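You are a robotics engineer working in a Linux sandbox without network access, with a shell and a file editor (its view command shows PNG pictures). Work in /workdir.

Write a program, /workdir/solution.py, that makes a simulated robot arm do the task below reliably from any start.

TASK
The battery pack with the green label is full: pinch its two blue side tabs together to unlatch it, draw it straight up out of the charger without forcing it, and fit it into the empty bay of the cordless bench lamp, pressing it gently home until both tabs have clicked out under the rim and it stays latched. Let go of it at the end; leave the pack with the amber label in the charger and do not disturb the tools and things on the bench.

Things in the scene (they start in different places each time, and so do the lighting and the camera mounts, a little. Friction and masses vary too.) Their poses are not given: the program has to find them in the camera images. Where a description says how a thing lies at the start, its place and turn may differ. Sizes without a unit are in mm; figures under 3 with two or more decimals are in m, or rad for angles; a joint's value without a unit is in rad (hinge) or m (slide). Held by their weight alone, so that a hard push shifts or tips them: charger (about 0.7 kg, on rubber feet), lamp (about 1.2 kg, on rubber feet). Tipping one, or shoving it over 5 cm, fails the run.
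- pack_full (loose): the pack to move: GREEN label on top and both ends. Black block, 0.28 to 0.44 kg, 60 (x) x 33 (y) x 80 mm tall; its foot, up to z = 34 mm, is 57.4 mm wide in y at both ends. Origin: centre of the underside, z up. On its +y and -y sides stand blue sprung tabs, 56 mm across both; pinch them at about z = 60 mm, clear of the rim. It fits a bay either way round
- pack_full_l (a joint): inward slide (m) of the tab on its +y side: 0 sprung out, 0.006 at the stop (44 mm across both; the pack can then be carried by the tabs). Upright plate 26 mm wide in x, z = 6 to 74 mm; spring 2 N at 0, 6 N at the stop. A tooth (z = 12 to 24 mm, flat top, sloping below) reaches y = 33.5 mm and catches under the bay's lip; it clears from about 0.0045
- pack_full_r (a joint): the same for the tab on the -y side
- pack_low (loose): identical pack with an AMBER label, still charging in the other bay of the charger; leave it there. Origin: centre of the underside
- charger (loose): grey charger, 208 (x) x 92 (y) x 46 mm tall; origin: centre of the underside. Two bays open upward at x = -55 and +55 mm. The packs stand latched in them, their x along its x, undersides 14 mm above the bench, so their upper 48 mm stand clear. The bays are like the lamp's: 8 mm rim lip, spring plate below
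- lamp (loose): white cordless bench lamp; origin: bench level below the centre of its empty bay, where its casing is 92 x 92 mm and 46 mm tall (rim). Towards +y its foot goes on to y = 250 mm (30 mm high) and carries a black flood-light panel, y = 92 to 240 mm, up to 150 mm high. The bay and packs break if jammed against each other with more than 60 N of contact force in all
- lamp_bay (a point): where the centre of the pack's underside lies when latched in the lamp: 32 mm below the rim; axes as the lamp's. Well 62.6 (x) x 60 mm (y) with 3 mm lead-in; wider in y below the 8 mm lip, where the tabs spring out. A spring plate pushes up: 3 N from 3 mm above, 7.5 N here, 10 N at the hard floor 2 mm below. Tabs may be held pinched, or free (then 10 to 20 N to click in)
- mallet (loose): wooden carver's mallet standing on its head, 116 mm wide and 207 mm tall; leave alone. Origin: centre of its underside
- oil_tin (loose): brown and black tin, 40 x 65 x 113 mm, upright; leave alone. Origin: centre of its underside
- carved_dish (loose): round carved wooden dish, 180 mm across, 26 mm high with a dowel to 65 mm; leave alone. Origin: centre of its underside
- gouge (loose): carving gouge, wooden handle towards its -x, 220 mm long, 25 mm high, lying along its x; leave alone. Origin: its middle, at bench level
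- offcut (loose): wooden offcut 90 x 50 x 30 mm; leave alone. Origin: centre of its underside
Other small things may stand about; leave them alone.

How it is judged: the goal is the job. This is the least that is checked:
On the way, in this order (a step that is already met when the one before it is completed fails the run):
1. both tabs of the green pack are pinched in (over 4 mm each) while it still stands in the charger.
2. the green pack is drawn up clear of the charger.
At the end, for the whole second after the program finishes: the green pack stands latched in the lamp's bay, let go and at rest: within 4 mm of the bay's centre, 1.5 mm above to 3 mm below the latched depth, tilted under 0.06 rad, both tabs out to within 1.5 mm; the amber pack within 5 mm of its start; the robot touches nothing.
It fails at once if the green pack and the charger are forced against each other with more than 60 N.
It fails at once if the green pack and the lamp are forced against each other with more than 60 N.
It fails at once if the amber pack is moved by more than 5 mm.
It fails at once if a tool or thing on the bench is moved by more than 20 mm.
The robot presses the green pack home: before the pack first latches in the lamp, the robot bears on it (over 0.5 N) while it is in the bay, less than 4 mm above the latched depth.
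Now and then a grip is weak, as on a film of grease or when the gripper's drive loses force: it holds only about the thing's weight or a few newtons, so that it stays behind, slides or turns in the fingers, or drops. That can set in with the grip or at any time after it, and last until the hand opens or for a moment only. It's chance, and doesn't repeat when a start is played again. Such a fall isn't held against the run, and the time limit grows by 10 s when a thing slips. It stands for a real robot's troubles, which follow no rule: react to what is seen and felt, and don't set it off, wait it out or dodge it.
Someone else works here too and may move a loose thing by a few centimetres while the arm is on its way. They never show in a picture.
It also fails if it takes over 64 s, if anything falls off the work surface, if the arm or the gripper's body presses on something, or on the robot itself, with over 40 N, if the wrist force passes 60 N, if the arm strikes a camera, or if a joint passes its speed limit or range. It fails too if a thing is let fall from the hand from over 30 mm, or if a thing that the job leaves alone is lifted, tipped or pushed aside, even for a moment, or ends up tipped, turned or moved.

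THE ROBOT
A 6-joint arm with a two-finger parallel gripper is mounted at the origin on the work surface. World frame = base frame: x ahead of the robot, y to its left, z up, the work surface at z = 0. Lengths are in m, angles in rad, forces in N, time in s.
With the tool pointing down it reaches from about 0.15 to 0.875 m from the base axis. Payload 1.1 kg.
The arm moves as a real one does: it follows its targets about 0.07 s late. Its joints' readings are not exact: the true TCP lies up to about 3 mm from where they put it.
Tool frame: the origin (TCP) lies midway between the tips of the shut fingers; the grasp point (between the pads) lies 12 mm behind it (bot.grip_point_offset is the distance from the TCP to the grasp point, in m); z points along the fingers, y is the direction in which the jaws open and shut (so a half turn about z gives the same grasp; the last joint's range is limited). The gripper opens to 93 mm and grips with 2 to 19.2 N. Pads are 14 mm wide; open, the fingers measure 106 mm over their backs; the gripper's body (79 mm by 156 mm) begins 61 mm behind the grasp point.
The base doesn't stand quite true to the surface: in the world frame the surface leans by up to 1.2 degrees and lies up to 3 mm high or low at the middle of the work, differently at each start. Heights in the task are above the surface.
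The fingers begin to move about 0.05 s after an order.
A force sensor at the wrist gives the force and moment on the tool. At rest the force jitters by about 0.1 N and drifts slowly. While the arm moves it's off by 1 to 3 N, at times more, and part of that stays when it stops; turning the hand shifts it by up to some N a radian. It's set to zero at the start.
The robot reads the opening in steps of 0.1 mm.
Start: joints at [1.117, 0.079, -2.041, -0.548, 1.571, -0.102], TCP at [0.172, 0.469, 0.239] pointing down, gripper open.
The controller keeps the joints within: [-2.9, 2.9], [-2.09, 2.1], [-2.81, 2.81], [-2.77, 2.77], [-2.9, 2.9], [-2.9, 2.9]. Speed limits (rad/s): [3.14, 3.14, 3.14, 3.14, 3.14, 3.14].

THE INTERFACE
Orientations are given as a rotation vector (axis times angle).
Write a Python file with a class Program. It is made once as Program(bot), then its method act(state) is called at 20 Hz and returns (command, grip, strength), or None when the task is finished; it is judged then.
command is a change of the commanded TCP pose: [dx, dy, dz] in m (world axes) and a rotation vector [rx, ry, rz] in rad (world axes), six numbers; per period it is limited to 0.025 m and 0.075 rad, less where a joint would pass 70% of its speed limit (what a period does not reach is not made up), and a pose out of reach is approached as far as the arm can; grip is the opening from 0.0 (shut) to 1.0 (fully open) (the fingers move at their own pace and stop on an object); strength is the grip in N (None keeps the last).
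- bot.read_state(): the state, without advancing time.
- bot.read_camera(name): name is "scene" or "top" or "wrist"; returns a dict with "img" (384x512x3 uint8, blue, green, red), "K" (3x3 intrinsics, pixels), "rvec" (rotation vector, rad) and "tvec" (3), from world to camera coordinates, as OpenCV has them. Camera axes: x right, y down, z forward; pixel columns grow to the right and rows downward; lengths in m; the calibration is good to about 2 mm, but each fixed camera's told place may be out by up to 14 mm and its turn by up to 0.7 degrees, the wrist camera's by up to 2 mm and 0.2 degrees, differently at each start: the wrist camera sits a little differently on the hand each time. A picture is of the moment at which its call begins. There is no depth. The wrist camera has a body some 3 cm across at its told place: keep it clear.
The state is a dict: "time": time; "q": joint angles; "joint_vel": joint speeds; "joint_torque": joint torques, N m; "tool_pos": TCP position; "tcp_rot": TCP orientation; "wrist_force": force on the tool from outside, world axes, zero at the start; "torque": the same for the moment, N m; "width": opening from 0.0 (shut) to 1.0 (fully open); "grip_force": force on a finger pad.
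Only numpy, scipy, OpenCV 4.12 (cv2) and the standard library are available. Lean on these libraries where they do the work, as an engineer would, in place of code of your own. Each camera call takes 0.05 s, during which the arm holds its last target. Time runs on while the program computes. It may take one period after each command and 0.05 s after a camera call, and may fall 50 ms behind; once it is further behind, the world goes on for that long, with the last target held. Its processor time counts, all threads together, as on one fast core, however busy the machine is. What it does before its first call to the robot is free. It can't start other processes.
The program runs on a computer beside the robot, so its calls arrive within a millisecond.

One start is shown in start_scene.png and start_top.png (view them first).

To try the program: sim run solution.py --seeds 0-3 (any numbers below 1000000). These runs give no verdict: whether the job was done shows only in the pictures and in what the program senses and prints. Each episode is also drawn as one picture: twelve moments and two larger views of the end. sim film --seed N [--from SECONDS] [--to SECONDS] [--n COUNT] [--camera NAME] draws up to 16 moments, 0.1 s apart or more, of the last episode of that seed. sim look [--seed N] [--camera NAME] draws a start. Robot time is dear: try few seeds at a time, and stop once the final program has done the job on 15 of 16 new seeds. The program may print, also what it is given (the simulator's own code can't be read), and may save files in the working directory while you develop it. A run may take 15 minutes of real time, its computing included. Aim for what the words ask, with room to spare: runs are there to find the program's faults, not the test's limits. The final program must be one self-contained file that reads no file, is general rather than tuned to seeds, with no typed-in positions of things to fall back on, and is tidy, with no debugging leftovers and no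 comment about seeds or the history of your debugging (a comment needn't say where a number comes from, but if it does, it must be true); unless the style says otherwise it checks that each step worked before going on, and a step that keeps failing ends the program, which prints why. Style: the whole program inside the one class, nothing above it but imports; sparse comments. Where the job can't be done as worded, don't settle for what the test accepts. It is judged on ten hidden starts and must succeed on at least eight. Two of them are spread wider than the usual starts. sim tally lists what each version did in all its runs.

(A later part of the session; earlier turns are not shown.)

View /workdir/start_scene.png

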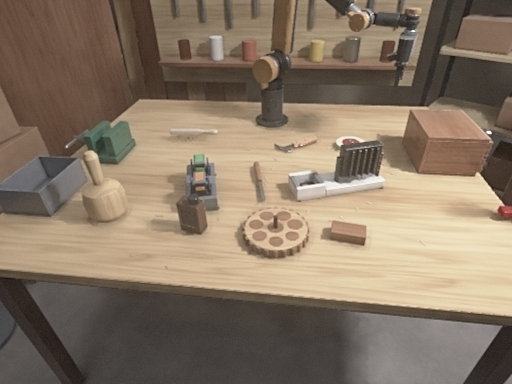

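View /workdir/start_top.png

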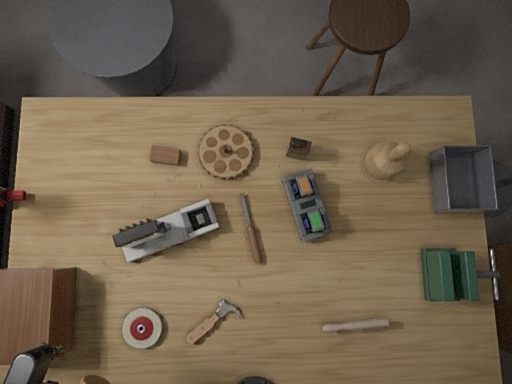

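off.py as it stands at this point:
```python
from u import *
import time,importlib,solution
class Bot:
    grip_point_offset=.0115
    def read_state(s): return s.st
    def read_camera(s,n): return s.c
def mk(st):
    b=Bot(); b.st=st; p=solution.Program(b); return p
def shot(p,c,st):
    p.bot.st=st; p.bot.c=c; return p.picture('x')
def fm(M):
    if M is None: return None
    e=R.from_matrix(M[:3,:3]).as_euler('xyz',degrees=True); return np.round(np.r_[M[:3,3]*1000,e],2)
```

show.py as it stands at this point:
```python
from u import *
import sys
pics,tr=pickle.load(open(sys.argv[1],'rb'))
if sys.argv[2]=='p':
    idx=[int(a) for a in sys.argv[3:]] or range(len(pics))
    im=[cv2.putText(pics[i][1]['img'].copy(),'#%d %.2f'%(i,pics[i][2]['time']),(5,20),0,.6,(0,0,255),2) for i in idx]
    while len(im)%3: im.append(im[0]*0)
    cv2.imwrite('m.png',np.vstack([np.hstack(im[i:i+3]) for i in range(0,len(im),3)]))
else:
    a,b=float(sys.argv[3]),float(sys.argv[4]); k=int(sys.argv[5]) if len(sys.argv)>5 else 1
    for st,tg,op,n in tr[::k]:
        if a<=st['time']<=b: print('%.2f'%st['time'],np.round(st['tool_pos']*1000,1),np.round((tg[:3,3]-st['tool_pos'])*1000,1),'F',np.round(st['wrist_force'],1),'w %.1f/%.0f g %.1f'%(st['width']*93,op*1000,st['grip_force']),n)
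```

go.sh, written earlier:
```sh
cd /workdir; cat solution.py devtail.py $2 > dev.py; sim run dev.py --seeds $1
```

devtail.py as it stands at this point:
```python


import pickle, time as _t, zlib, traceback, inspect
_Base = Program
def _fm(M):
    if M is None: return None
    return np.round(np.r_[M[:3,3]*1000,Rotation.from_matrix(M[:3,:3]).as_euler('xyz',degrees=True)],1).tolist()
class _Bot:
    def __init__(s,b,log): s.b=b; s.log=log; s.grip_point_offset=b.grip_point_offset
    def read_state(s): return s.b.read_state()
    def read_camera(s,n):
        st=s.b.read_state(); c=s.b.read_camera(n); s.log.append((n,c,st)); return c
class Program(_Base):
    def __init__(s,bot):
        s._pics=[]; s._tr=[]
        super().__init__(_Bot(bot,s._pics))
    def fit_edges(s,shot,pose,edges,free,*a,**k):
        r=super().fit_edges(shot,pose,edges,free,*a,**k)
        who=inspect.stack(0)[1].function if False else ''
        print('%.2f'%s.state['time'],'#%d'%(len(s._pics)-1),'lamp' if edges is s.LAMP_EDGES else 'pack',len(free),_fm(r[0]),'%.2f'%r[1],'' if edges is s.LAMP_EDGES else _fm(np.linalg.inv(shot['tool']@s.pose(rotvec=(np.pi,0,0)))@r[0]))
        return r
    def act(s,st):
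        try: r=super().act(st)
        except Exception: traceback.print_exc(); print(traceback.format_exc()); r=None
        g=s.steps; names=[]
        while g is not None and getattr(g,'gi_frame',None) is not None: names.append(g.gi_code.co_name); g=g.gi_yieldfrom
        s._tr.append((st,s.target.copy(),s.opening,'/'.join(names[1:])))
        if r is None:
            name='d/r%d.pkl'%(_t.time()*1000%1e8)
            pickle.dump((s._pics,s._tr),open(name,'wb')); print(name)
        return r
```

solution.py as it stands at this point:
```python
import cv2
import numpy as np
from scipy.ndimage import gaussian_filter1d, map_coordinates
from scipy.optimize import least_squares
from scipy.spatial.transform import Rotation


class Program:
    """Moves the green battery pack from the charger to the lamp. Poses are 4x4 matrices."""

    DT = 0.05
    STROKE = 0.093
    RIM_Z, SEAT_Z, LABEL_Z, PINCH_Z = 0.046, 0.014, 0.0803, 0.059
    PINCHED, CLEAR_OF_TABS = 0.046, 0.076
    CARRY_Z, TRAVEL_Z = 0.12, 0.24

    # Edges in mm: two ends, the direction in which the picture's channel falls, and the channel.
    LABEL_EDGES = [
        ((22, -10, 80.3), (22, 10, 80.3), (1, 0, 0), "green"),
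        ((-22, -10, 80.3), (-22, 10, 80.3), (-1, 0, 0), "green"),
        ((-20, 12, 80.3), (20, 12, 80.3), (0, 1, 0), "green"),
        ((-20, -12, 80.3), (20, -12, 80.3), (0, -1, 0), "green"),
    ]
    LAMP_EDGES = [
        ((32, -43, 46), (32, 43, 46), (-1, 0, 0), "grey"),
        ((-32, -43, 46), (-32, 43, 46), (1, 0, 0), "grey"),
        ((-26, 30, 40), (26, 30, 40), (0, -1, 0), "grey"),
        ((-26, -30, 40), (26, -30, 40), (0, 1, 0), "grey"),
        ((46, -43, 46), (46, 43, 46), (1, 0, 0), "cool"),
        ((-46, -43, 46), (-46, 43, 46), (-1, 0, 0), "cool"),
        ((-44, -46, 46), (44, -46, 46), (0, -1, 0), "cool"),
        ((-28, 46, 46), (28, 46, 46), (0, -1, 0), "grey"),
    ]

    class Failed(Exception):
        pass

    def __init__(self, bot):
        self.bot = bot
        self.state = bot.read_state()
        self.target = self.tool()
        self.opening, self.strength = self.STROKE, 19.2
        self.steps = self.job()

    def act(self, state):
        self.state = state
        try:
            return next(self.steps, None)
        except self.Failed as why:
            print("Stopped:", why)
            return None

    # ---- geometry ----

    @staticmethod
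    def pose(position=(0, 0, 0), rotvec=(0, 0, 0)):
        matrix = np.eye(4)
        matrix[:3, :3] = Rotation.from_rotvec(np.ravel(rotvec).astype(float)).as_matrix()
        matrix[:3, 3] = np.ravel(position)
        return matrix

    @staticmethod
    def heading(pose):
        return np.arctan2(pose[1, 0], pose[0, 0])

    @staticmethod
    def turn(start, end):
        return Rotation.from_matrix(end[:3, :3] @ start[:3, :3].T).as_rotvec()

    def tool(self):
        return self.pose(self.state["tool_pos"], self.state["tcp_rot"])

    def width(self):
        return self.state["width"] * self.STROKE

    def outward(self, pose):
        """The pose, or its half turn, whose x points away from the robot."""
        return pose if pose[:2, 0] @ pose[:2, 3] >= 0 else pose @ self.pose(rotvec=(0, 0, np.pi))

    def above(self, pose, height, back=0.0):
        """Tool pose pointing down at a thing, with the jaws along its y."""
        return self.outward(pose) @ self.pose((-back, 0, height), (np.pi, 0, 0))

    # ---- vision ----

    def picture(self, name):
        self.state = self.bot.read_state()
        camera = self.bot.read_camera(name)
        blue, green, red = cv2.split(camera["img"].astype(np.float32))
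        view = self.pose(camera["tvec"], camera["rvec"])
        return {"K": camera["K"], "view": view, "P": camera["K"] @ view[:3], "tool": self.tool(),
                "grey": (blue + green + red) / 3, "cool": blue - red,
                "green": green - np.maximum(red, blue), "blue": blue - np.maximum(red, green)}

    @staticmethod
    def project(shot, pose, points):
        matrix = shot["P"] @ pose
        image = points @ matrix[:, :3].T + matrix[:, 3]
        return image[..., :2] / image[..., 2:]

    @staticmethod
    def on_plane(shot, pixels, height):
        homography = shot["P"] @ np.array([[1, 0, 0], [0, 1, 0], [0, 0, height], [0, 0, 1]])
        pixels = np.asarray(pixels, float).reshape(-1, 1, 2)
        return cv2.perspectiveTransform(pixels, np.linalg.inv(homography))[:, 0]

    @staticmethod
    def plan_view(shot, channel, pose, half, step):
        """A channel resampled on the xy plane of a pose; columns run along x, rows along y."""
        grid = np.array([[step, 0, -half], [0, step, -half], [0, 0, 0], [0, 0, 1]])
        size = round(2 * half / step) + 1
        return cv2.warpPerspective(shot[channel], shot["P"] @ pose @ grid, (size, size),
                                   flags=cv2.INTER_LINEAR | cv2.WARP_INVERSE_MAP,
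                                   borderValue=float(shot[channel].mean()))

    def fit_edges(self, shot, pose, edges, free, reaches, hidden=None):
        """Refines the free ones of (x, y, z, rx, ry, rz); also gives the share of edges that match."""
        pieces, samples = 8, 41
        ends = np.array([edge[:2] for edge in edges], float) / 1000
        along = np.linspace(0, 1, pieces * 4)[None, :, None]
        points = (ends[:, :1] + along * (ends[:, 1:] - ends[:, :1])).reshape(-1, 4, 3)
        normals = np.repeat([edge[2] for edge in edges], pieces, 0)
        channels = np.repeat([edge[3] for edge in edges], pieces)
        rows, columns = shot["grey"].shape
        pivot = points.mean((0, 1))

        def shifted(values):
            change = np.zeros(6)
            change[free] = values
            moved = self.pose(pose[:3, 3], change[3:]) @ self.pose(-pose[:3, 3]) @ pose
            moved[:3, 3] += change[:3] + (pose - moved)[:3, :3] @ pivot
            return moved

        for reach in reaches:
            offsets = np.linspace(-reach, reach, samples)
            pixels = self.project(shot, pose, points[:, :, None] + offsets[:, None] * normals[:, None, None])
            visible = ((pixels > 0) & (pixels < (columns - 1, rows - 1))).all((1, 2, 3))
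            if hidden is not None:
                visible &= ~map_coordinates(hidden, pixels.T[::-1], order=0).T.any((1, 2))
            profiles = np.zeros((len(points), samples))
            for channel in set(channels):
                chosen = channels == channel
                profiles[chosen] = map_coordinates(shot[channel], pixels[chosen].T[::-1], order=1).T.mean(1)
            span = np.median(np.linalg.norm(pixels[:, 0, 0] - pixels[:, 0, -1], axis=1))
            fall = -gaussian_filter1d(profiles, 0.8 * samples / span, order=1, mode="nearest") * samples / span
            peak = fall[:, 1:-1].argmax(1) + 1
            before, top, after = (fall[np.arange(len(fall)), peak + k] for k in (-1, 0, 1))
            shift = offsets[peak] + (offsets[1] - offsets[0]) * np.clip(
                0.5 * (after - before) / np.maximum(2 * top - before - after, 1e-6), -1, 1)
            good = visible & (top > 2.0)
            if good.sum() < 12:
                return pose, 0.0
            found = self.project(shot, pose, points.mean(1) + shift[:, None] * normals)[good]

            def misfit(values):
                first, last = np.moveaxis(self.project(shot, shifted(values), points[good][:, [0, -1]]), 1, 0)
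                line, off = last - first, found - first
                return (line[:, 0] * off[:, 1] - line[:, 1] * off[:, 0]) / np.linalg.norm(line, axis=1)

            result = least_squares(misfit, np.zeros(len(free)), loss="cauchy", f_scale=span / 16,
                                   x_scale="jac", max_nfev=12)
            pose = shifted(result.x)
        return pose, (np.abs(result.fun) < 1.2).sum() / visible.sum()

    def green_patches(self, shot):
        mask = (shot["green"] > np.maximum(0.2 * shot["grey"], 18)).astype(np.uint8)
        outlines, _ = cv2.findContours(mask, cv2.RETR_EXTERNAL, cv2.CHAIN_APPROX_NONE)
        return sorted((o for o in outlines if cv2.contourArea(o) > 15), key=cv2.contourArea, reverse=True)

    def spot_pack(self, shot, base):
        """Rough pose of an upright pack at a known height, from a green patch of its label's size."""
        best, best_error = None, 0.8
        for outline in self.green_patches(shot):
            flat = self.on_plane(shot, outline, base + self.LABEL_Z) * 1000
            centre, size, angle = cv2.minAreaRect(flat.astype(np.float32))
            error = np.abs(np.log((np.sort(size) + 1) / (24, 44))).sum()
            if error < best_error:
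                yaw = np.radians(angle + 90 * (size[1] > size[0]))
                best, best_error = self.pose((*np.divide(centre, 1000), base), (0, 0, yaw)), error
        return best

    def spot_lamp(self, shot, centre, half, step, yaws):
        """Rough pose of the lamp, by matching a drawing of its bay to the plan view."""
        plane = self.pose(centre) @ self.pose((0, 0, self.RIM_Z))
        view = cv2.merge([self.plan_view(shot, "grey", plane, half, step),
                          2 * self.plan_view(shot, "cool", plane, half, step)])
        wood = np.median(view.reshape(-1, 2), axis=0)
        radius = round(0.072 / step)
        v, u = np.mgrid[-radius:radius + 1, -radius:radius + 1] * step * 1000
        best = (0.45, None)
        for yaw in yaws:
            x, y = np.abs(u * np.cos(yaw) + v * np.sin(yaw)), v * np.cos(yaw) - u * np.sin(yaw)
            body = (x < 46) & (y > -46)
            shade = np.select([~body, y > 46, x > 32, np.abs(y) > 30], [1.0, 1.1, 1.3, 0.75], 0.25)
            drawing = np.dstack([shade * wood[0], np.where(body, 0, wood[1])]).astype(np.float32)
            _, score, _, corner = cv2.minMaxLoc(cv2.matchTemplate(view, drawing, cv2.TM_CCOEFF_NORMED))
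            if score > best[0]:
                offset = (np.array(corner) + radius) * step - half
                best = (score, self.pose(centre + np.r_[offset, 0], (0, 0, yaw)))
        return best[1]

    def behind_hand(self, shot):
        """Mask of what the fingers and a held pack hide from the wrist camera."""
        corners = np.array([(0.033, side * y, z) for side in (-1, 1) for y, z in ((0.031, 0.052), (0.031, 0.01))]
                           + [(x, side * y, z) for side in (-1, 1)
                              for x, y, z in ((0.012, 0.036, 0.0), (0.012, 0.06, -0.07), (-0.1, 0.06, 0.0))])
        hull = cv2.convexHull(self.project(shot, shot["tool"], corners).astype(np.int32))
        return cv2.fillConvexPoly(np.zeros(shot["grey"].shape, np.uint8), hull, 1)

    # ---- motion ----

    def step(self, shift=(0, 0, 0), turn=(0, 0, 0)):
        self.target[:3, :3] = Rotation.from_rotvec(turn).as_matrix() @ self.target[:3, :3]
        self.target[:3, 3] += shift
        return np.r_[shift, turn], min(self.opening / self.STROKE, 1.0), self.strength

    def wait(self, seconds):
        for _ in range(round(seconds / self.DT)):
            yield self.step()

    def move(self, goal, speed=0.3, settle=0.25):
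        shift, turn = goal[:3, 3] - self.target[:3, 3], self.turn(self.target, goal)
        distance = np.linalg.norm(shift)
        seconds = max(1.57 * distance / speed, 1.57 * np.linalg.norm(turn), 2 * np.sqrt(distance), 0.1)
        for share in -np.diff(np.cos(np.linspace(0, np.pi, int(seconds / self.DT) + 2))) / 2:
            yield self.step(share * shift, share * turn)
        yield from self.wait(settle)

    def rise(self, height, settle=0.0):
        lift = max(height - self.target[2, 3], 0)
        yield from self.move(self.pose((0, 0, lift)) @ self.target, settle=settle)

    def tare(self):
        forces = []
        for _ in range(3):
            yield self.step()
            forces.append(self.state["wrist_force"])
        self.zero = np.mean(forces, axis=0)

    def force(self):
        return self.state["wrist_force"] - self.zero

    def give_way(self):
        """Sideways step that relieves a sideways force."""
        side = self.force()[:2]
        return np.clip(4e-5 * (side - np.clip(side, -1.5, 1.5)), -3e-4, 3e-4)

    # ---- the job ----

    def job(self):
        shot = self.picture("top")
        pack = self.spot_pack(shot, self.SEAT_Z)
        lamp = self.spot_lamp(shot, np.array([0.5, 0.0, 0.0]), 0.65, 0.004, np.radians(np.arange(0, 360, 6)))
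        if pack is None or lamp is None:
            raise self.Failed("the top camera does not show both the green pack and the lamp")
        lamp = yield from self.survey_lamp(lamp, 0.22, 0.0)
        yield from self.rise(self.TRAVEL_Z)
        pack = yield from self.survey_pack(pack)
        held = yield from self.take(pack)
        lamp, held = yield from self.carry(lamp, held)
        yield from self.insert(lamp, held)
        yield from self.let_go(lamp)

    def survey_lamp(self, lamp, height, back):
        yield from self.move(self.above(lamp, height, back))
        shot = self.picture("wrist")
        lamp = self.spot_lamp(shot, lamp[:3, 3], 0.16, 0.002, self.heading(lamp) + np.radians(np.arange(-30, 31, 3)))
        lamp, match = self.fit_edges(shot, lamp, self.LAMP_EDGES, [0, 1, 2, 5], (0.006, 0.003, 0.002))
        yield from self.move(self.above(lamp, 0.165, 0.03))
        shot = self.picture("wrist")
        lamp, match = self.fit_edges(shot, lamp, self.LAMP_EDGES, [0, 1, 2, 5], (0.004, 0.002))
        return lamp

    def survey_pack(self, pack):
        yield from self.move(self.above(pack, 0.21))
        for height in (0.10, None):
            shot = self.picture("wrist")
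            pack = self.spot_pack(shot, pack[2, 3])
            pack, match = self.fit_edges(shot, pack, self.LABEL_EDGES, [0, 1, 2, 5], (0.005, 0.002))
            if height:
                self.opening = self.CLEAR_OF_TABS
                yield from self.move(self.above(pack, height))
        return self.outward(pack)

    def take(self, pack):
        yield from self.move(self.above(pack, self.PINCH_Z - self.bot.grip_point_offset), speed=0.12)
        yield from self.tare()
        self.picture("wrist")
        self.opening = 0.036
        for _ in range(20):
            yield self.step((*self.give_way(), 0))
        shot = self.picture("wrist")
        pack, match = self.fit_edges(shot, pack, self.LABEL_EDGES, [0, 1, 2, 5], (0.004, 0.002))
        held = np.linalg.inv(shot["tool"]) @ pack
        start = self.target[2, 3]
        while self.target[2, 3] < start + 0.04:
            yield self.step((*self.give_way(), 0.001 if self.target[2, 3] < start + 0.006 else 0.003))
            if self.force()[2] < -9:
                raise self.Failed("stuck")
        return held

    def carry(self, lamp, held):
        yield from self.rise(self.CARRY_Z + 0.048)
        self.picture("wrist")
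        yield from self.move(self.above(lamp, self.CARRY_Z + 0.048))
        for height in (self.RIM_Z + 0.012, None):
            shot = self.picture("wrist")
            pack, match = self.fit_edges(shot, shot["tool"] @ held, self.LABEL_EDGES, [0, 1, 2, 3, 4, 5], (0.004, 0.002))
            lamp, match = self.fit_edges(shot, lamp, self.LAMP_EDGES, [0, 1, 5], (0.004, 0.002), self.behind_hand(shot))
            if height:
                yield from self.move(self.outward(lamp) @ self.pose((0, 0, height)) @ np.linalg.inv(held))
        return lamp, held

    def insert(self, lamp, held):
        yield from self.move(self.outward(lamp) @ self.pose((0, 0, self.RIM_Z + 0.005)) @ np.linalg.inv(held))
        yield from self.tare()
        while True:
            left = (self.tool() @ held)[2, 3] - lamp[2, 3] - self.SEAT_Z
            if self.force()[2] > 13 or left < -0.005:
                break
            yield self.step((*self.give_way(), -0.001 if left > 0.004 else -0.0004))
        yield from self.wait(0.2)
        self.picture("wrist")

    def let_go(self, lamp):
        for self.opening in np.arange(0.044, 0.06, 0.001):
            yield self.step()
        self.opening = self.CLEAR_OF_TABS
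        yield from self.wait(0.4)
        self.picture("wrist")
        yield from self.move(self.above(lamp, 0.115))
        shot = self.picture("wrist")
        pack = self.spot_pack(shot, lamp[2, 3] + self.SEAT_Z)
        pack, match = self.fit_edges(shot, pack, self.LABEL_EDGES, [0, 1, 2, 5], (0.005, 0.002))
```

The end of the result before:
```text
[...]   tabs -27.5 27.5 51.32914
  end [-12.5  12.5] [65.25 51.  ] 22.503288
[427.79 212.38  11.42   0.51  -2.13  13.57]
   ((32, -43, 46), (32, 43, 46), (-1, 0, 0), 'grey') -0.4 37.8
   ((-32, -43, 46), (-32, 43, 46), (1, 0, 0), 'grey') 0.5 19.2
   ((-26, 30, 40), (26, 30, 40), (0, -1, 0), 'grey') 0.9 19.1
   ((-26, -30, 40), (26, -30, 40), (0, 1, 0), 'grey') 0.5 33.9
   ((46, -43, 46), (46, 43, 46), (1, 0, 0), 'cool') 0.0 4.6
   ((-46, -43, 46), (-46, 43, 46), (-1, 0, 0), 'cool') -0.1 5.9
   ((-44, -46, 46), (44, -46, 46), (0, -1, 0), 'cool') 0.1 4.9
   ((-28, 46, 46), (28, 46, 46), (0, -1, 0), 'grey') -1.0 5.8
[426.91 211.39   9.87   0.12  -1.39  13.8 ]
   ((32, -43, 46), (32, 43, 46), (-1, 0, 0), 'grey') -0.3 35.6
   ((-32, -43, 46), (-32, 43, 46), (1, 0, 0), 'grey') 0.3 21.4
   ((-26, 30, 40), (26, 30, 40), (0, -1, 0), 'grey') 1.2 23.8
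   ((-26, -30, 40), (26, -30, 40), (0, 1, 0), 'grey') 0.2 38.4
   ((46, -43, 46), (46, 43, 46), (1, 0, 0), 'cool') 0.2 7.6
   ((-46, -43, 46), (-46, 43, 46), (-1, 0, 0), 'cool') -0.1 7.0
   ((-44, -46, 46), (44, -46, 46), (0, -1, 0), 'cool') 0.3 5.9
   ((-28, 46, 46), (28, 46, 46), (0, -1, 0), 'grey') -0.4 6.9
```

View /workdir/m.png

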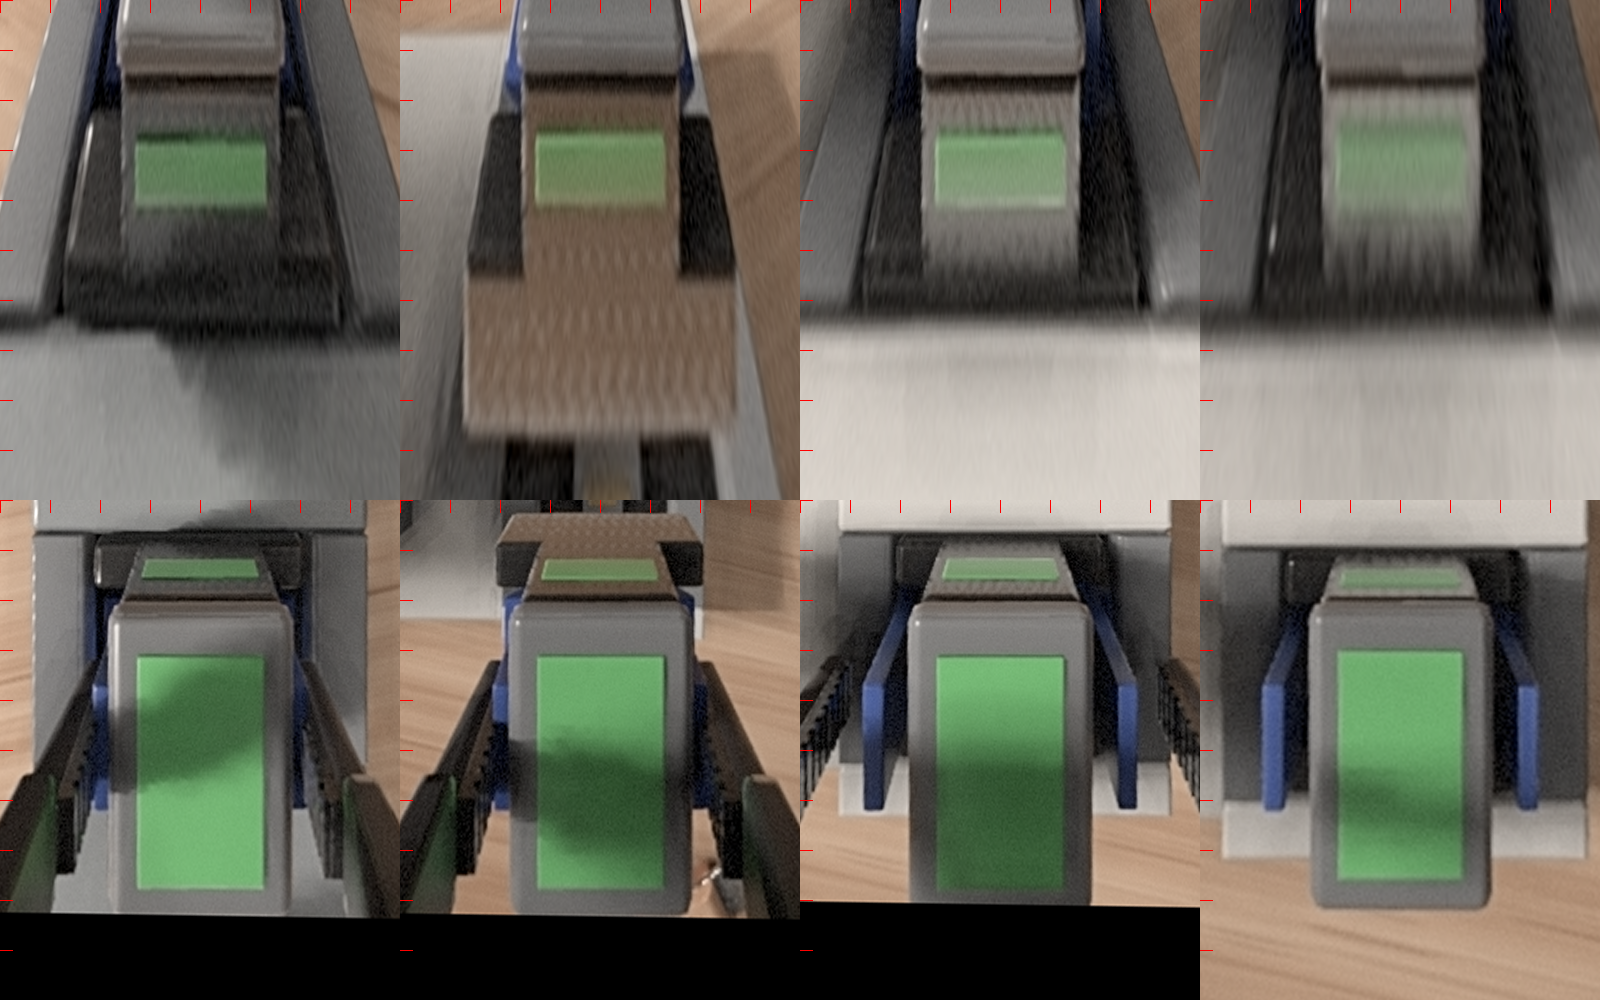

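```bash
cd /workdir; python3 - <<'E'
s=open('solution.py').read()
s=s.replace('((32, -43, 46), (32, 43, 46)','((32.4, -43, 46), (32.4, 43, 46)').replace('((-32, -43, 46), (-32, 43, 46)','((-32.4, -43, 46), (-32.4, 43, 46)')
s=s.replace('((-26, 30, 40), (26, 30, 40)','((-28, 29.4, 41), (30, 29.4, 41)').replace('((-26, -30, 40), (26, -30, 40)','((-28, -29.4, 41), (30, -29.4, 41)')
s=s.replace('((-28, 46, 46), (28, 46, 46)','((-30, 46.5, 46), (30, 46.5, 46)')
s=s.replace('''    class Failed(Exception):
        pass
''','''    UPRIGHT, FLAT, FREE = [0, 1, 2, 5], [0, 1, 5], [0, 1, 2, 3, 4, 5]

    class Failed(Exception):
        """Ends the program."""

    class Retry(Exception):
        """The hand lets go, and the pack is looked for afresh."""
''')
s=s.replace('PINCHED, CLEAR_OF_TABS = 0.046, 0.076','SQUEEZE, PINCHED, CLEAR_OF_TABS = 0.036, (0.039, 0.045), 0.076')
a=s.index('    def behind_hand'); b=s.index('    # ---- motion')
s=s[:a]+'''    def behind(self, shot, pack):
        """Mask of what a held pack and the fingers hide from the wrist camera."""
        corners = np.array([(x, y, z) for x in (-0.031, 0.031) for y in (-0.03, 0.03) for z in (0, 0.08)])
        hull = cv2.convexHull(self.project(shot, pack, corners).astype(np.int32))
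        return cv2.fillConvexPoly(np.zeros(shot["grey"].shape, np.uint8), hull, 1)

    def see_pack(self, shot, guess, free):
        """Pose of the pack from its top label, looked for first where it is expected."""
        for start in (guess, self.spot_pack(shot, guess[2, 3])):
            if start is not None:
                pack, match = self.fit_edges(shot, start, self.LABEL_EDGES, self.UPRIGHT, (0.005,))
                pack, match = self.fit_edges(shot, pack, self.LABEL_EDGES, free, (0.003, 0.002))
                if match > 0.8:
                    return self.outward(pack)
        return None

    def tabs_out(self, shot, pack):
        blue = self.plan_view(shot, "blue", pack @ self.pose((0, 0, 0.074)), 0.035, 0.00025)[:, 100:180].mean(1)
        y = np.linspace(-0.035, 0.035, len(blue))
        return all(blue[side].max() > 8 and np.abs(y[side & (blue > blue[side].max() / 2)]).max() > 0.0261
                   for side in (y < 0, y > 0))

'''+s[b:]
a=s.index('    def move(self'); b=s.index('    def rise')
s=s[:a]+'''    def move(self, goal, speed=0.35, settle=0.25, watch=None):
        shift, turn = goal[:3, 3] - self.target[:3, 3], self.turn(self.target, goal)
        distance = np.linalg.norm(shift)
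        seconds = max(1.57 * distance / speed, 1.57 * np.linalg.norm(turn), 2 * np.sqrt(distance), 0.1)
        shares = -np.diff(np.cos(np.linspace(0, np.pi, int(seconds / self.DT) + 2))) / 2
        for share in np.r_[shares, np.zeros(round(settle / self.DT))]:
            yield self.step(share * shift, share * turn)
            if watch:
                watch()

'''+s[b:]
a=s.index('    def rise'); b=s.index('    def tare')
s=s[:a]+'''    def rise(self, height, **how):
        if height > self.target[2, 3]:
            yield from self.move(self.pose((0, 0, height - self.target[2, 3])) @ self.target, **how)

'''+s[b:]
a=s.index('    # ---- the job')
s=s[:a]+'''    def watch_contact(self):
        if np.linalg.norm(self.force()) > 9:
            raise self.Retry("the hand met something on its way down")

    def watch_grip(self):
        if self.width() < self.PINCHED[0]:
            self.pack = self.pose((*self.state["tool_pos"][:2], 0), (0, 0, self.heading(self.target)))
            raise self.Retry("the pack slipped out of the fingers")

    # ---- the job ----

    def job(self):
        top = self.picture("top")
        self.pack = self.spot_pack(top, self.SEAT_Z)
        self.lamp = self.spot_lamp(top, np.array([0.5, 0, 0]), 0.65, 0.004, np.radians(np.arange(0, 360, 6)))
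        if self.pack is None or self.lamp is None:
            raise self.Failed("the top camera does not show both the green pack and the lamp")
        yield from self.survey_lamp(0.22, 0.02)
        for _ in range(8):
            try:
                shot = yield from self.survey_pack()
                offset = np.linalg.inv(self.lamp) @ self.pack
                if np.hypot(*offset[:2, 3]) > 0.004 or offset[2, 3] > self.RIM_Z - 0.006:
                    yield from self.pinch()
                    yield from self.draw_up()
                    yield from self.fit_into_lamp()
                elif offset[2, 3] > self.SEAT_Z + 0.003 or not self.tabs_out(shot, self.pack):
                    yield from self.press_on_top()
                else:
                    print("The green pack is latched in the lamp.")
                    return
            except self.Retry as why:
                print("Trying again:", why)
                self.opening = max(self.opening, self.CLEAR_OF_TABS)
                yield from self.wait(0.3)
        raise self.Failed("the pack is still not latched in the lamp after repeated tries")

    def survey_lamp(self, height, back, holding=False):
        yaws = np.radians(np.arange(-36, 37, 3))
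        for _ in range(4):
            yield from self.move(self.above(self.lamp, height, back), watch=self.watch_grip if holding else None)
            shot = self.picture("wrist")
            hidden = self.behind(shot, shot["tool"] @ self.held) if holding else None
            lamp = self.spot_lamp(shot, self.lamp[:3, 3], 0.17, 0.002, self.heading(self.lamp) + yaws)
            if lamp is None:
                height += 0.03
                continue
            lamp, match = self.fit_edges(shot, lamp, self.LAMP_EDGES, self.UPRIGHT, (0.006, 0.003, 0.002), hidden)
            moved, self.lamp = np.linalg.norm((lamp - self.lamp)[:2, 3]), lamp
            if match > 0.6 and moved < 0.025:
                return
        raise self.Failed("the wrist camera cannot make out the lamp's bay")

    def survey_pack(self):
        """Ends with the hand lined up just over the pack, and gives the last picture."""
        near = np.linalg.norm((self.target - self.pack)[:2, 3]) < 0.01
        for _ in range(6):
            if near:
                yield from self.move(self.above(self.pack, 0.1))
            else:
                yield from self.rise(0.2, settle=0)
                yield from self.move(self.above(self.pack, 0.21))
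            shot = self.picture("wrist")
            pack = self.see_pack(shot, self.pack, self.UPRIGHT)
            if pack is None:
                if not near:
                    break
                near = False
                continue
            moved, self.pack = np.linalg.norm((pack - self.pack)[:3, 3]), pack
            if near and moved < 0.005:
                return shot
            near, self.opening = True, self.CLEAR_OF_TABS
        raise self.Failed("the wrist camera cannot make out the green pack")

    def pinch(self):
        yield from self.tare()
        grasp = self.above(self.pack, self.PINCH_Z - self.bot.grip_point_offset)
        yield from self.move(grasp, speed=0.12, watch=self.watch_contact)
        yield from self.tare()
        for self.opening in np.r_[np.arange(0.06, self.SQUEEZE, -0.004), [self.SQUEEZE] * 4]:
            yield self.step((*self.give_way(), 0))
        if not self.PINCHED[0] < self.width() < self.PINCHED[1]:
            raise self.Retry("the tabs are not pinched in")
        self.held = np.linalg.inv(self.tool()) @ self.pack

    def look_in_hand(self):
        """Measures how the pack sits in the fingers now."""
        shot = self.picture("wrist")
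        pack = self.see_pack(shot, shot["tool"] @ self.held, self.FREE)
        if pack is not None:
            self.pack, self.held = pack, np.linalg.inv(shot["tool"]) @ pack
        return shot if pack is not None else None

    def draw_up(self):
        start, seated = self.target[2, 3], self.pack[2, 3]
        grasp, trouble = self.held[2, 3], None
        for height in (0.015, 0.04):
            while self.target[2, 3] < start + height and not trouble:
                yield self.step((*self.give_way(), 0.0015 if self.target[2, 3] < start + 0.006 else 0.003))
                if self.force()[2] < -9:
                    trouble = "the pack does not come free"
                elif not self.PINCHED[0] < self.width() < self.PINCHED[1]:
                    trouble = "the tabs did not stay pinched"
            yield from self.wait(0.1)
            if not self.look_in_hand() or self.held[2, 3] > grasp + 0.004:
                trouble = trouble or "the pack slides in the fingers"
            if trouble:
                if self.width() > self.PINCHED[0]:
                    yield from self.lower(max(self.pack[2, 3] - seated, 0), 7)
                self.pack[2, 3] = seated
                raise self.Retry(trouble)

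    def lower(self, depth, limit):
        """Goes down, giving way to the side, until a force is met; tells how far short it stopped."""
        bottom = self.state["tool_pos"][2] - depth
        while (left := self.state["tool_pos"][2] - bottom) > 0.0005 and self.force()[2] < limit:
            yield self.step((*self.give_way(), -0.0012 if left > 0.009 else -0.0005))
            self.watch_grip()
        return left

    def holding_at(self, height):
        """Tool pose that puts the held pack at a height over the lamp's bay."""
        return self.outward(self.lamp) @ self.pose((0, 0, height)) @ np.linalg.inv(self.held)

    def line_up(self, height):
        """Brings the pack over the bay and tells whether the lamp is still where it was."""
        yield from self.move(self.holding_at(height), watch=self.watch_grip)
        shot = self.look_in_hand()
        if shot is None:
            raise self.Retry("the pack is no longer seen in the hand")
        lamp, match = self.fit_edges(shot, self.lamp, self.LAMP_EDGES, self.FLAT, (0.004, 0.002),
                                     self.behind(shot, self.pack))
        if match < 0.6 or np.linalg.norm((lamp - self.lamp)[:3, 3]) > 0.003:
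            return False
        self.lamp = lamp
        return True

    def fit_into_lamp(self):
        for attempt in range(4):
            yield from self.rise(self.CARRY_Z + self.held[2, 3], settle=0, watch=self.watch_grip)
            if attempt:
                yield from self.survey_lamp(0.19, 0.065, holding=True)
            if not (yield from self.line_up(self.CARRY_Z)) or not (yield from self.line_up(self.RIM_Z + 0.025)):
                continue
            yield from self.move(self.holding_at(self.RIM_Z + 0.005), settle=0.15, watch=self.watch_grip)
            yield from self.tare()
            short = yield from self.lower(self.RIM_Z + 0.005 - self.SEAT_Z + 0.005, 13)
            if short < 0.028:
                yield from self.let_go()
                return
        raise self.Failed("the pack does not go into the lamp's bay")

    def let_go(self):
        """Lets the tabs spring out under the rim while the fingers still hold the pack down."""
        for self.opening in np.arange(0.044, 0.06, 0.0015):
            yield self.step()
        self.opening = self.CLEAR_OF_TABS
        yield from self.wait(0.3)
        self.pack = self.lamp @ self.pose((0, 0, self.SEAT_Z))

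    def press_on_top(self):
        self.opening = 0.0
        yield from self.wait(0.4)
        yield from self.move(self.above(self.pack, self.LABEL_Z + 0.005))
        yield from self.tare()
        floor = self.lamp[2, 3] + self.SEAT_Z + self.LABEL_Z - 0.002
        while True:
            left = self.state["tool_pos"][2] - floor
            if self.force()[2] > (27 if left > 0.001 else 14) or left < -0.004:
                break
            yield self.step((0, 0, -0.0005))
        self.pack = self.lamp @ self.pose((0, 0, self.SEAT_Z))
        yield from self.move(self.above(self.pack, 0.1), settle=0)
        self.opening = self.CLEAR_OF_TABS
'''
open('solution.py','w').write(s)
E
python3 - <<'E'
s=open('/workdir/devtail.py').read()
a=s.index('    def fit_edges'); b=s.index('    def act')
s=s[:a]+'''    def fit_edges(s,shot,pose,edges,free,*a,**k):
        r=super().fit_edges(shot,pose,edges,free,*a,**k)
        if edges is s.LAMP_EDGES: print('%.2f'%s.state['time'],'#%d'%(len(s._pics)-1),'lamp',len(free),_fm(r[0]),'%.2f'%r[1])
        return r
    def see_pack(s,shot,*a):
        r=super().see_pack(shot,*a)
        print('%.2f'%s.state['time'],'#%d'%(len(s._pics)-1),'pack',_fm(r),None if r is None else _fm(np.linalg.inv(shot['tool']@s.pose(rotvec=(np.pi,0,0)))@r),'w%.1f'%(s.width()*1000))
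        return r
'''+s[b:]
open('/workdir/devtail.py','w').write(s)
E
bash go.sh 1-4
```

```text
seed 1: ran (22.12 s, 0.57 s of it while the program computed)
  peaks (forces smoothed over 0.04 s; joint_speed as a share of its limit): {'wrist_N': 10.54, 'joint_speed': 0.31}
  printed:
    3.12 #1 lamp 4 [604.7, 160.2, 4.7, 0.0, 0.0, -1.0] 0.84
    4.92 #2 pack [573.4, -165.9, 20.5, 0.0, 0.0, 15.7] [3.5, -19.5, -204.6, 0.0, 0.2, 1.3] w93.0
    5.88 #3 pack [573.7, -166.3, 20.1, 0.0, 0.0, 15.5] [-0.8, -1.2, -100.8, -0.0, 0.1, -0.2] w76.0
    8.12 #4 pack [571.1, -164.1, 33.3, 0.3, 0.9, 15.4] [-2.0, 1.9, -49.8, 0.2, 1.0, -0.1] w41.3
    8.72 #5 pack [572.3, -165.1, 61.6, -0.1, 0.8, 15.5] [-2.0, 1.5, -49.8, -0.1, 1.1, -0.1] w41.3
    11.03 #6 pack [604.6, 161.2, 125.8, -0.0, -0.1, -0.9] [-2.1, 1.5, -49.8, -0.1, 1.2, -0.0] w41.3
    11.03 #6 lamp 3 [605.7, 160.1, 4.7, 0.0, 0.0, -1.2] 0.44
    11.88 #7 lamp 4 [604.3, 159.8, 3.2, 0.0, 0.0, -1.0] 0.97
    12.72 #8 pack [604.1, 160.9, 122.8, 0.1, -0.1, -1.0] [-2.0, 1.7, -49.8, 0.0, 1.1, -0.1] w41.3
    12.72 #8 lamp 3 [605.3, 160.1, 3.2, 0.0, 0.0, -1.4] 0.72
    13.47 #9 pack [605.8, 160.3, 74.8, -0.1, -0.1, -1.4] [-2.0, 1.5, -49.8, -0.1, 1.1, -0.1] w41.3
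    13.47 #9 lamp 3 [604.5, 159.9, 3.2, 0.0, 0.0, -1.2] 0.52
    14.78 #10 lamp 4 [604.1, 159.8, 3.4, 0.0, 0.0, -1.1] 0.95
    15.62 #11 pack [603.9, 161.0, 122.9, 0.3, 0.0, -1.1] [-2.1, 1.9, -49.8, 0.2, 1.1, -0.1] w41.3
    15.62 #11 lamp 3 [605.4, 160.0, 3.4, 0.0, 0.0, -1.4] 0.76
    16.38 #12 pack [606.2, 159.7, 75.1, -0.2, -0.2, -1.4] [-2.0, 1.6, -49.8, 0.0, 1.1, -0.1] w41.3
    16.38 #12 lamp 3 [604.5, 160.0, 3.4, 0.0, 0.0, -1.2] 0.62
    20.77 #13 pack [607.0, 160.8, 19.3, 0.0, 0.0, -1.1] [2.5, 1.1, -98.5, 0.0, 0.1, 0.2] w76.0
    The green pack is latched in the lamp.
    d/r18126395.pkl
seed 2: ran (19.51 s, 0.56 s of it while the program computed)
  peaks (forces smoothed over 0.04 s; joint_speed as a share of its limit): {'wrist_N': 11.37, 'joint_speed': 0.22}; upsets: ['lamp was moved 19 mm at 10.7 s']
  printed:
    3.06 #1 lamp 4 [569.9, 173.5, 4.5, 0.0, 0.0, 2.8] 0.91
    5.06 #2 pack [567.3, -203.8, 15.3, 0.0, 0.0, -11.6] [-12.2, -4.4, -209.5, 0.0, 0.1, -1.6] w93.0
    6.06 #3 pack [567.1, -203.8, 14.5, 0.0, 0.0, -11.5] [-0.6, -1.1, -100.9, -0.0, 0.1, 0.0] w76.0
    8.31 #4 pack [567.2, -202.7, 28.8, 0.6, -0.2, -11.6] [0.3, 0.4, -48.6, 0.6, -0.1, -0.1] w41.4
    8.91 #5 pack [568.4, -203.0, 57.2, 0.7, -0.3, -11.7] [0.3, 0.7, -48.5, 0.8, -0.1, -0.1] w41.4
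    11.46 #6 pack [570.1, 174.5, 125.3, 0.1, -0.1, 2.8] [0.3, 0.9, -48.5, 0.9, -0.1, -0.1] w41.4
    11.46 #6 lamp 3 [571.1, 174.8, 4.5, 0.0, 0.0, 2.6] 0.38
    12.31 #7 lamp 4 [586.0, 164.4, 4.1, 0.0, 0.0, 2.8] 0.91
    13.21 #8 pack [585.8, 165.7, 123.5, 0.2, -0.0, 2.8] [0.4, 1.2, -48.4, 1.1, -0.1, -0.2] w41.4
    13.21 #8 lamp 3 [586.3, 164.5, 4.1, 0.0, 0.0, 2.9] 0.96
    13.96 #9 pack [586.7, 164.6, 75.6, -0.2, -0.1, 2.9] [0.3, 0.9, -48.5, 0.9, -0.1, -0.2] w41.4
    13.96 #9 lamp 3 [586.3, 164.7, 4.1, 0.0, 0.0, 2.9] 0.86
    18.16 #10 pack [587.6, 164.8, 19.5, 0.0, 0.0, 3.1] [1.1, -0.7, -99.5, 0.0, 0.1, 0.2] w76.0
    The green pack is latched in the lamp.
    d/r18123700.pkl
seed 3: ran (19.12 s, 0.57 s of it while the program computed)
  peaks (forces smoothed over 0.04 s; joint_speed as a share of its limit): {'wrist_N': 13.21, 'joint_speed': 0.22}; upsets: ['lamp was moved 25 mm at 2.0 s']
  printed:
    3.12 #1 lamp 4 [583.2, 206.3, 1.2, 0.0, 0.0, 13.6] 0.94
    3.77 #2 lamp 4 [583.5, 206.7, 2.8, 0.0, 0.0, 13.7] 1.00
    6.02 #3 pack [542.0, -212.8, 13.4, 0.0, 0.0, 3.9] [-2.4, 8.4, -211.7, 0.0, 0.2, 4.0] w93.0
    7.02 #4 pack [541.8, -213.2, 12.7, 0.0, 0.0, 3.8] [-0.7, -0.8, -100.9, -0.0, 0.1, -0.1] w76.0
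    9.27 #5 pack [543.5, -212.0, 28.3, 0.1, -1.2, 3.7] [1.9, 0.3, -47.6, 0.1, -1.1, -0.1] w41.4
    9.87 #6 pack [544.7, -212.2, 56.6, 0.3, -1.4, 3.7] [1.9, 0.6, -47.6, 0.3, -1.1, -0.1] w41.4
    12.62 #7 pack [583.6, 207.1, 123.8, -0.2, -0.1, 13.7] [1.9, 0.4, -47.7, 0.2, -1.0, -0.1] w41.4
    12.62 #7 lamp 3 [583.0, 206.3, 2.8, 0.0, 0.0, 13.8] 1.00
    13.37 #8 pack [583.2, 206.8, 73.7, -0.1, 0.0, 13.8] [1.8, 0.2, -47.7, 0.0, -1.0, -0.1] w41.4
    13.37 #8 lamp 3 [583.3, 206.2, 2.8, 0.0, 0.0, 13.9] 1.00
    17.77 #9 pack [582.9, 206.5, 16.1, 0.0, 0.0, 13.8] [-0.9, 0.1, -102.2, 0.0, 0.2, -0.0] w76.0
    The green pack is latched in the lamp.
    d/r18122671.pkl
seed 4: ran (17.52 s, 0.57 s of it while the program computed)
  peaks (forces smoothed over 0.04 s; joint_speed as a share of its limit): {'wrist_N': 12.5, 'joint_speed': 0.25}
  printed:
    2.58 #1 lamp 4 [445.9, 194.3, 6.3, 0.0, 0.0, 22.4] 0.98
    4.62 #2 pack [550.1, -183.8, 21.9, 0.0, 0.0, -11.8] [11.4, -2.4, -203.0, 0.0, 0.1, 0.4] w93.0
    5.58 #3 pack [550.3, -184.1, 21.4, 0.0, 0.0, -11.9] [-0.2, -0.6, -101.0, 0.0, 0.1, -0.1] w76.0
    7.83 #4 pack [549.1, -183.2, 35.2, -0.5, 0.5, -11.9] [-1.0, -0.3, -49.3, -0.5, 0.6, 0.0] w41.4
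    8.43 #5 pack [550.1, -183.8, 63.4, -0.5, 0.4, -11.8] [-1.2, -0.2, -49.4, -0.5, 0.7, 0.1] w41.4
    11.03 #6 pack [445.9, 196.0, 127.4, 0.6, -0.2, 22.5] [-1.0, 0.6, -49.4, 0.1, 0.7, 0.1] w41.4
    11.03 #6 lamp 3 [445.9, 194.0, 6.3, 0.0, 0.0, 22.2] 0.92
    11.78 #7 pack [446.7, 194.3, 77.9, -0.1, -0.1, 22.2] [-1.0, 0.4, -49.4, -0.0, 0.7, 0.1] w41.4
    11.78 #7 lamp 3 [446.0, 194.1, 6.3, 0.0, 0.0, 22.7] 0.71
    16.18 #8 pack [448.1, 194.7, 21.1, 0.0, 0.0, 22.7] [2.2, -0.4, -99.6, -0.0, 0.1, 0.1] w76.0
    The green pack is latched in the lamp.
    d/r18121576.pkl
seed 1 drawn, picture: /workdir/pics/film_7_1.png
seed 2 drawn, picture: /workdir/pics/film_7_2.png
seed 3 drawn, picture: /workdir/pics/film_7_3.png
seed 4 drawn, picture: /workdir/pics/film_7_4.png
4 run
```

```bash
cd /workdir; cat > t5.py <<'E'
from off import *
import sys
pics,tr=pickle.load(open('d/r18126395.pkl','rb')); p=mk(pics[0][2])
ims=[]
from scipy.ndimage import map_coordinates,gaussian_filter1d as gf
for i in (1,6,7,9):
    s=shot(p,*pics[i][1:]); M=T(.6045,.160,.004,np.radians(-1.0))
    im=cv2.resize(pics[i][1]['img'],None,fx=4,fy=4,interpolation=cv2.INTER_CUBIC)
    for e in p.LAMP_EDGES:
        a,b,n=np.array(e[:3],float)/[[1000],[1000],[1]]
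        for u in p.project(s,M,a+(b-a)*np.linspace(0,1,9)[:,None]): cv2.circle(im,tuple(np.round(u*4+1.5).astype(int)),2,(0,0,255),-1)
    c=(p.project(s,M,np.array([0,0,.046]))*4).astype(int)
    ims.append(cv2.getRectSubPix(im,(880,640),tuple(map(float,c))))
cv2.imwrite('m.png',np.vstack([np.hstack(ims[:2]),np.hstack(ims[2:])]))
E
python3 t5.py; python3 show.py d/r18126395.pkl t 16.5 20 2
```

View /workdir/m.png

```text
16.52 [607.4 158.6 125.1] [ -1.4  -0.2 -10.8] F [-4.3 -0.  -4.1] w 41.3/36 g 19.2 fit_into_lamp/move
16.62 [608.  158.9 119.9] [ -2.4  -0.6 -14.3] F [-3.3 -0.  -3.2] w 41.3/36 g 19.2 fit_into_lamp/move
16.73 [605.8 158.9 108.2] [-0.3 -0.5 -4. ] F [-3.8  0.8 -5.7] w 41.3/36 g 19.1 fit_into_lamp/move
16.82 [604.8 158.8 103.6] [ 0.7 -0.5  0.6] F [-4.  -0.2 -5.5] w 41.3/36 g 19.1 fit_into_lamp/move
16.93 [605.2 158.9 103.9] [ 0.3 -0.6  0.3] F [-3.8  0.  -4.6] w 41.3/36 g 19.2 fit_into_lamp/tare
17.02 [605.2 159.  103.9] [ 0.3 -0.6 -0.9] F [-3.8  0.  -4.5] w 41.3/36 g 19.2 fit_into_lamp/lower
17.12 [605.5 159.  104.1] [ 0.  -0.6 -3.5] F [-4.   0.2 -4.3] w 41.3/36 g 19.2 fit_into_lamp/lower
17.23 [606.2 159.1 103.3] [-0.7 -0.8 -5.1] F [-3.8  0.2 -4.9] w 41.3/36 g 19.2 fit_into_lamp/lower
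17.32 [606.5 159.2 100.8] [-1.  -0.8 -5. ] F [-3.7 -0.2 -5. ] w 41.3/36 g 19.2 fit_into_lamp/lower
17.43 [606.3 159.2  97.9] [-0.8 -0.8 -4.5] F [-3.9 -0.3 -5. ] w 41.3/36 g 19.2 fit_into_lamp/lower
17.52 [606.  159.1  95.1] [-0.5 -0.8 -4.1] F [-3.3 -0.  -4.3] w 41.3/36 g 19.2 fit_into_lamp/lower
17.62 [605.9 159.1  92.5] [-0.4 -0.7 -3.9] F [-4.   0.2 -4.3] w 41.3/36 g 19.2 fit_into_lamp/lower
17.73 [605.9 159.1  90. ] [-0.4 -0.7 -3.8] F [-3.5  0.9 -4.5] w 41.3/36 g 19.2 fit_into_lamp/lower
17.82 [605.8 159.1  87.5] [-0.3 -0.7 -3.7] F [-3.6  0.3 -4.5] w 41.3/36 g 19.2 fit_into_lamp/lower
17.93 [605.8 159.1  85.1] [-0.3 -0.7 -3.7] F [-3.6  0.1 -4.4] w 41.3/36 g 19.2 fit_into_lamp/lower
18.02 [605.8 159.1  82.7] [-0.3 -0.7 -3.7] F [-3.5  0.2 -4.6] w 41.3/36 g 19.2 fit_into_lamp/lower
18.12 [605.8 159.1  80.3] [-0.3 -0.7 -3.7] F [-3.5 -0.1 -4.2] w 41.3/36 g 19.2 fit_into_lamp/lower
18.23 [605.8 159.1  77.9] [-0.3 -0.7 -3.7] F [-3.8 -0.2 -4.1] w 41.3/36 g 19.2 fit_into_lamp/lower
18.32 [605.8 159.1  75.5] [-0.3 -0.7 -3.7] F [-3.5  0.1 -4.3] w 41.3/36 g 19.2 fit_into_lamp/lower
18.43 [605.8 159.1  73.1] [-0.3 -0.7 -3.7] F [-3.8  0.1 -4.2] w 41.3/36 g 19.2 fit_into_lamp/lower
18.52 [605.9 159.1  70.8] [-0.4 -0.7 -3.2] F [-3.9 -0.1 -1.6] w 41.3/36 g 19.2 fit_into_lamp/lower
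18.62 [606.4 159.2  69.7] [-0.9 -0.8 -3. ] F [-4.3 -0.8 -0.3] w 41.4/36 g 19.2 fit_into_lamp/lower
18.73 [606.5 159.2  69. ] [-1.1 -0.8 -3.3] F [-4.4 -0.8  1.1] w 41.4/36 g 19.2 fit_into_lamp/lower
18.82 [606.7 159.2  68.2] [-1.2 -0.9 -3.5] F [-4.3 -0.7  2.3] w 41.4/36 g 19.2 fit_into_lamp/lower
18.93 [606.8 159.2  67.3] [-1.3 -0.9 -3.6] F [-4.4 -0.8  3.7] w 41.4/36 g 19.2 fit_into_lamp/lower
19.02 [606.9 159.2  66.3] [-1.4 -0.9 -3.6] F [-5.  -1.1  5.1] w 41.5/36 g 19.3 fit_into_lamp/lower
19.12 [607.2 159.2  65.6] [-1.7 -0.9 -3.9] F [-6.  -2.   7.7] w 41.5/36 g 19.2 fit_into_lamp/lower
19.23 [607.6 159.3  65.5] [-2.1 -0.9 -3.8] F [-7.2 -1.9 10.9] w 41.7/46 g 19.3 fit_into_lamp/let_go
19.32 [607.6 159.4  65.1] [-2.1 -1.  -3.4] F [-4.9 -0.6  7.7] w 44.8/48 g 5.8 fit_into_lamp/let_go
19.43 [607.6 159.4  65.1] [-2.1 -1.  -3.4] F [-4.5 -0.3  7.2] w 47.9/52 g 4.8 fit_into_lamp/let_go
19.52 [607.6 159.4  65.1] [-2.1 -1.  -3.4] F [-4.1 -0.6  6.2] w 50.8/55 g 3.8 fit_into_lamp/let_go
19.62 [607.5 159.3  64.8] [-2.  -1.  -3.1] F [-3.5 -0.5  4.9] w 53.8/58 g 2.8 fit_into_lamp/let_go
19.73 [606.7 159.2  63.7] [-1.2 -0.9 -2. ] F [-3.9 -0.1 -0. ] w 56.8/76 g 0.0 fit_into_lamp/let_go/wait
19.82 [605.3 159.   61.9] [ 0.1 -0.6 -0.2] F [-3.4 -0.2 -0.1] w 65.1/76 g 0.0 fit_into_lamp/let_go/wait
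19.93 [605.3 158.9  61.7] [ 0.2 -0.6 -0. ] F [-3.6 -0.1 -0.5] w 74.7/76 g 0.0 fit_into_lamp/let_go/wait
```

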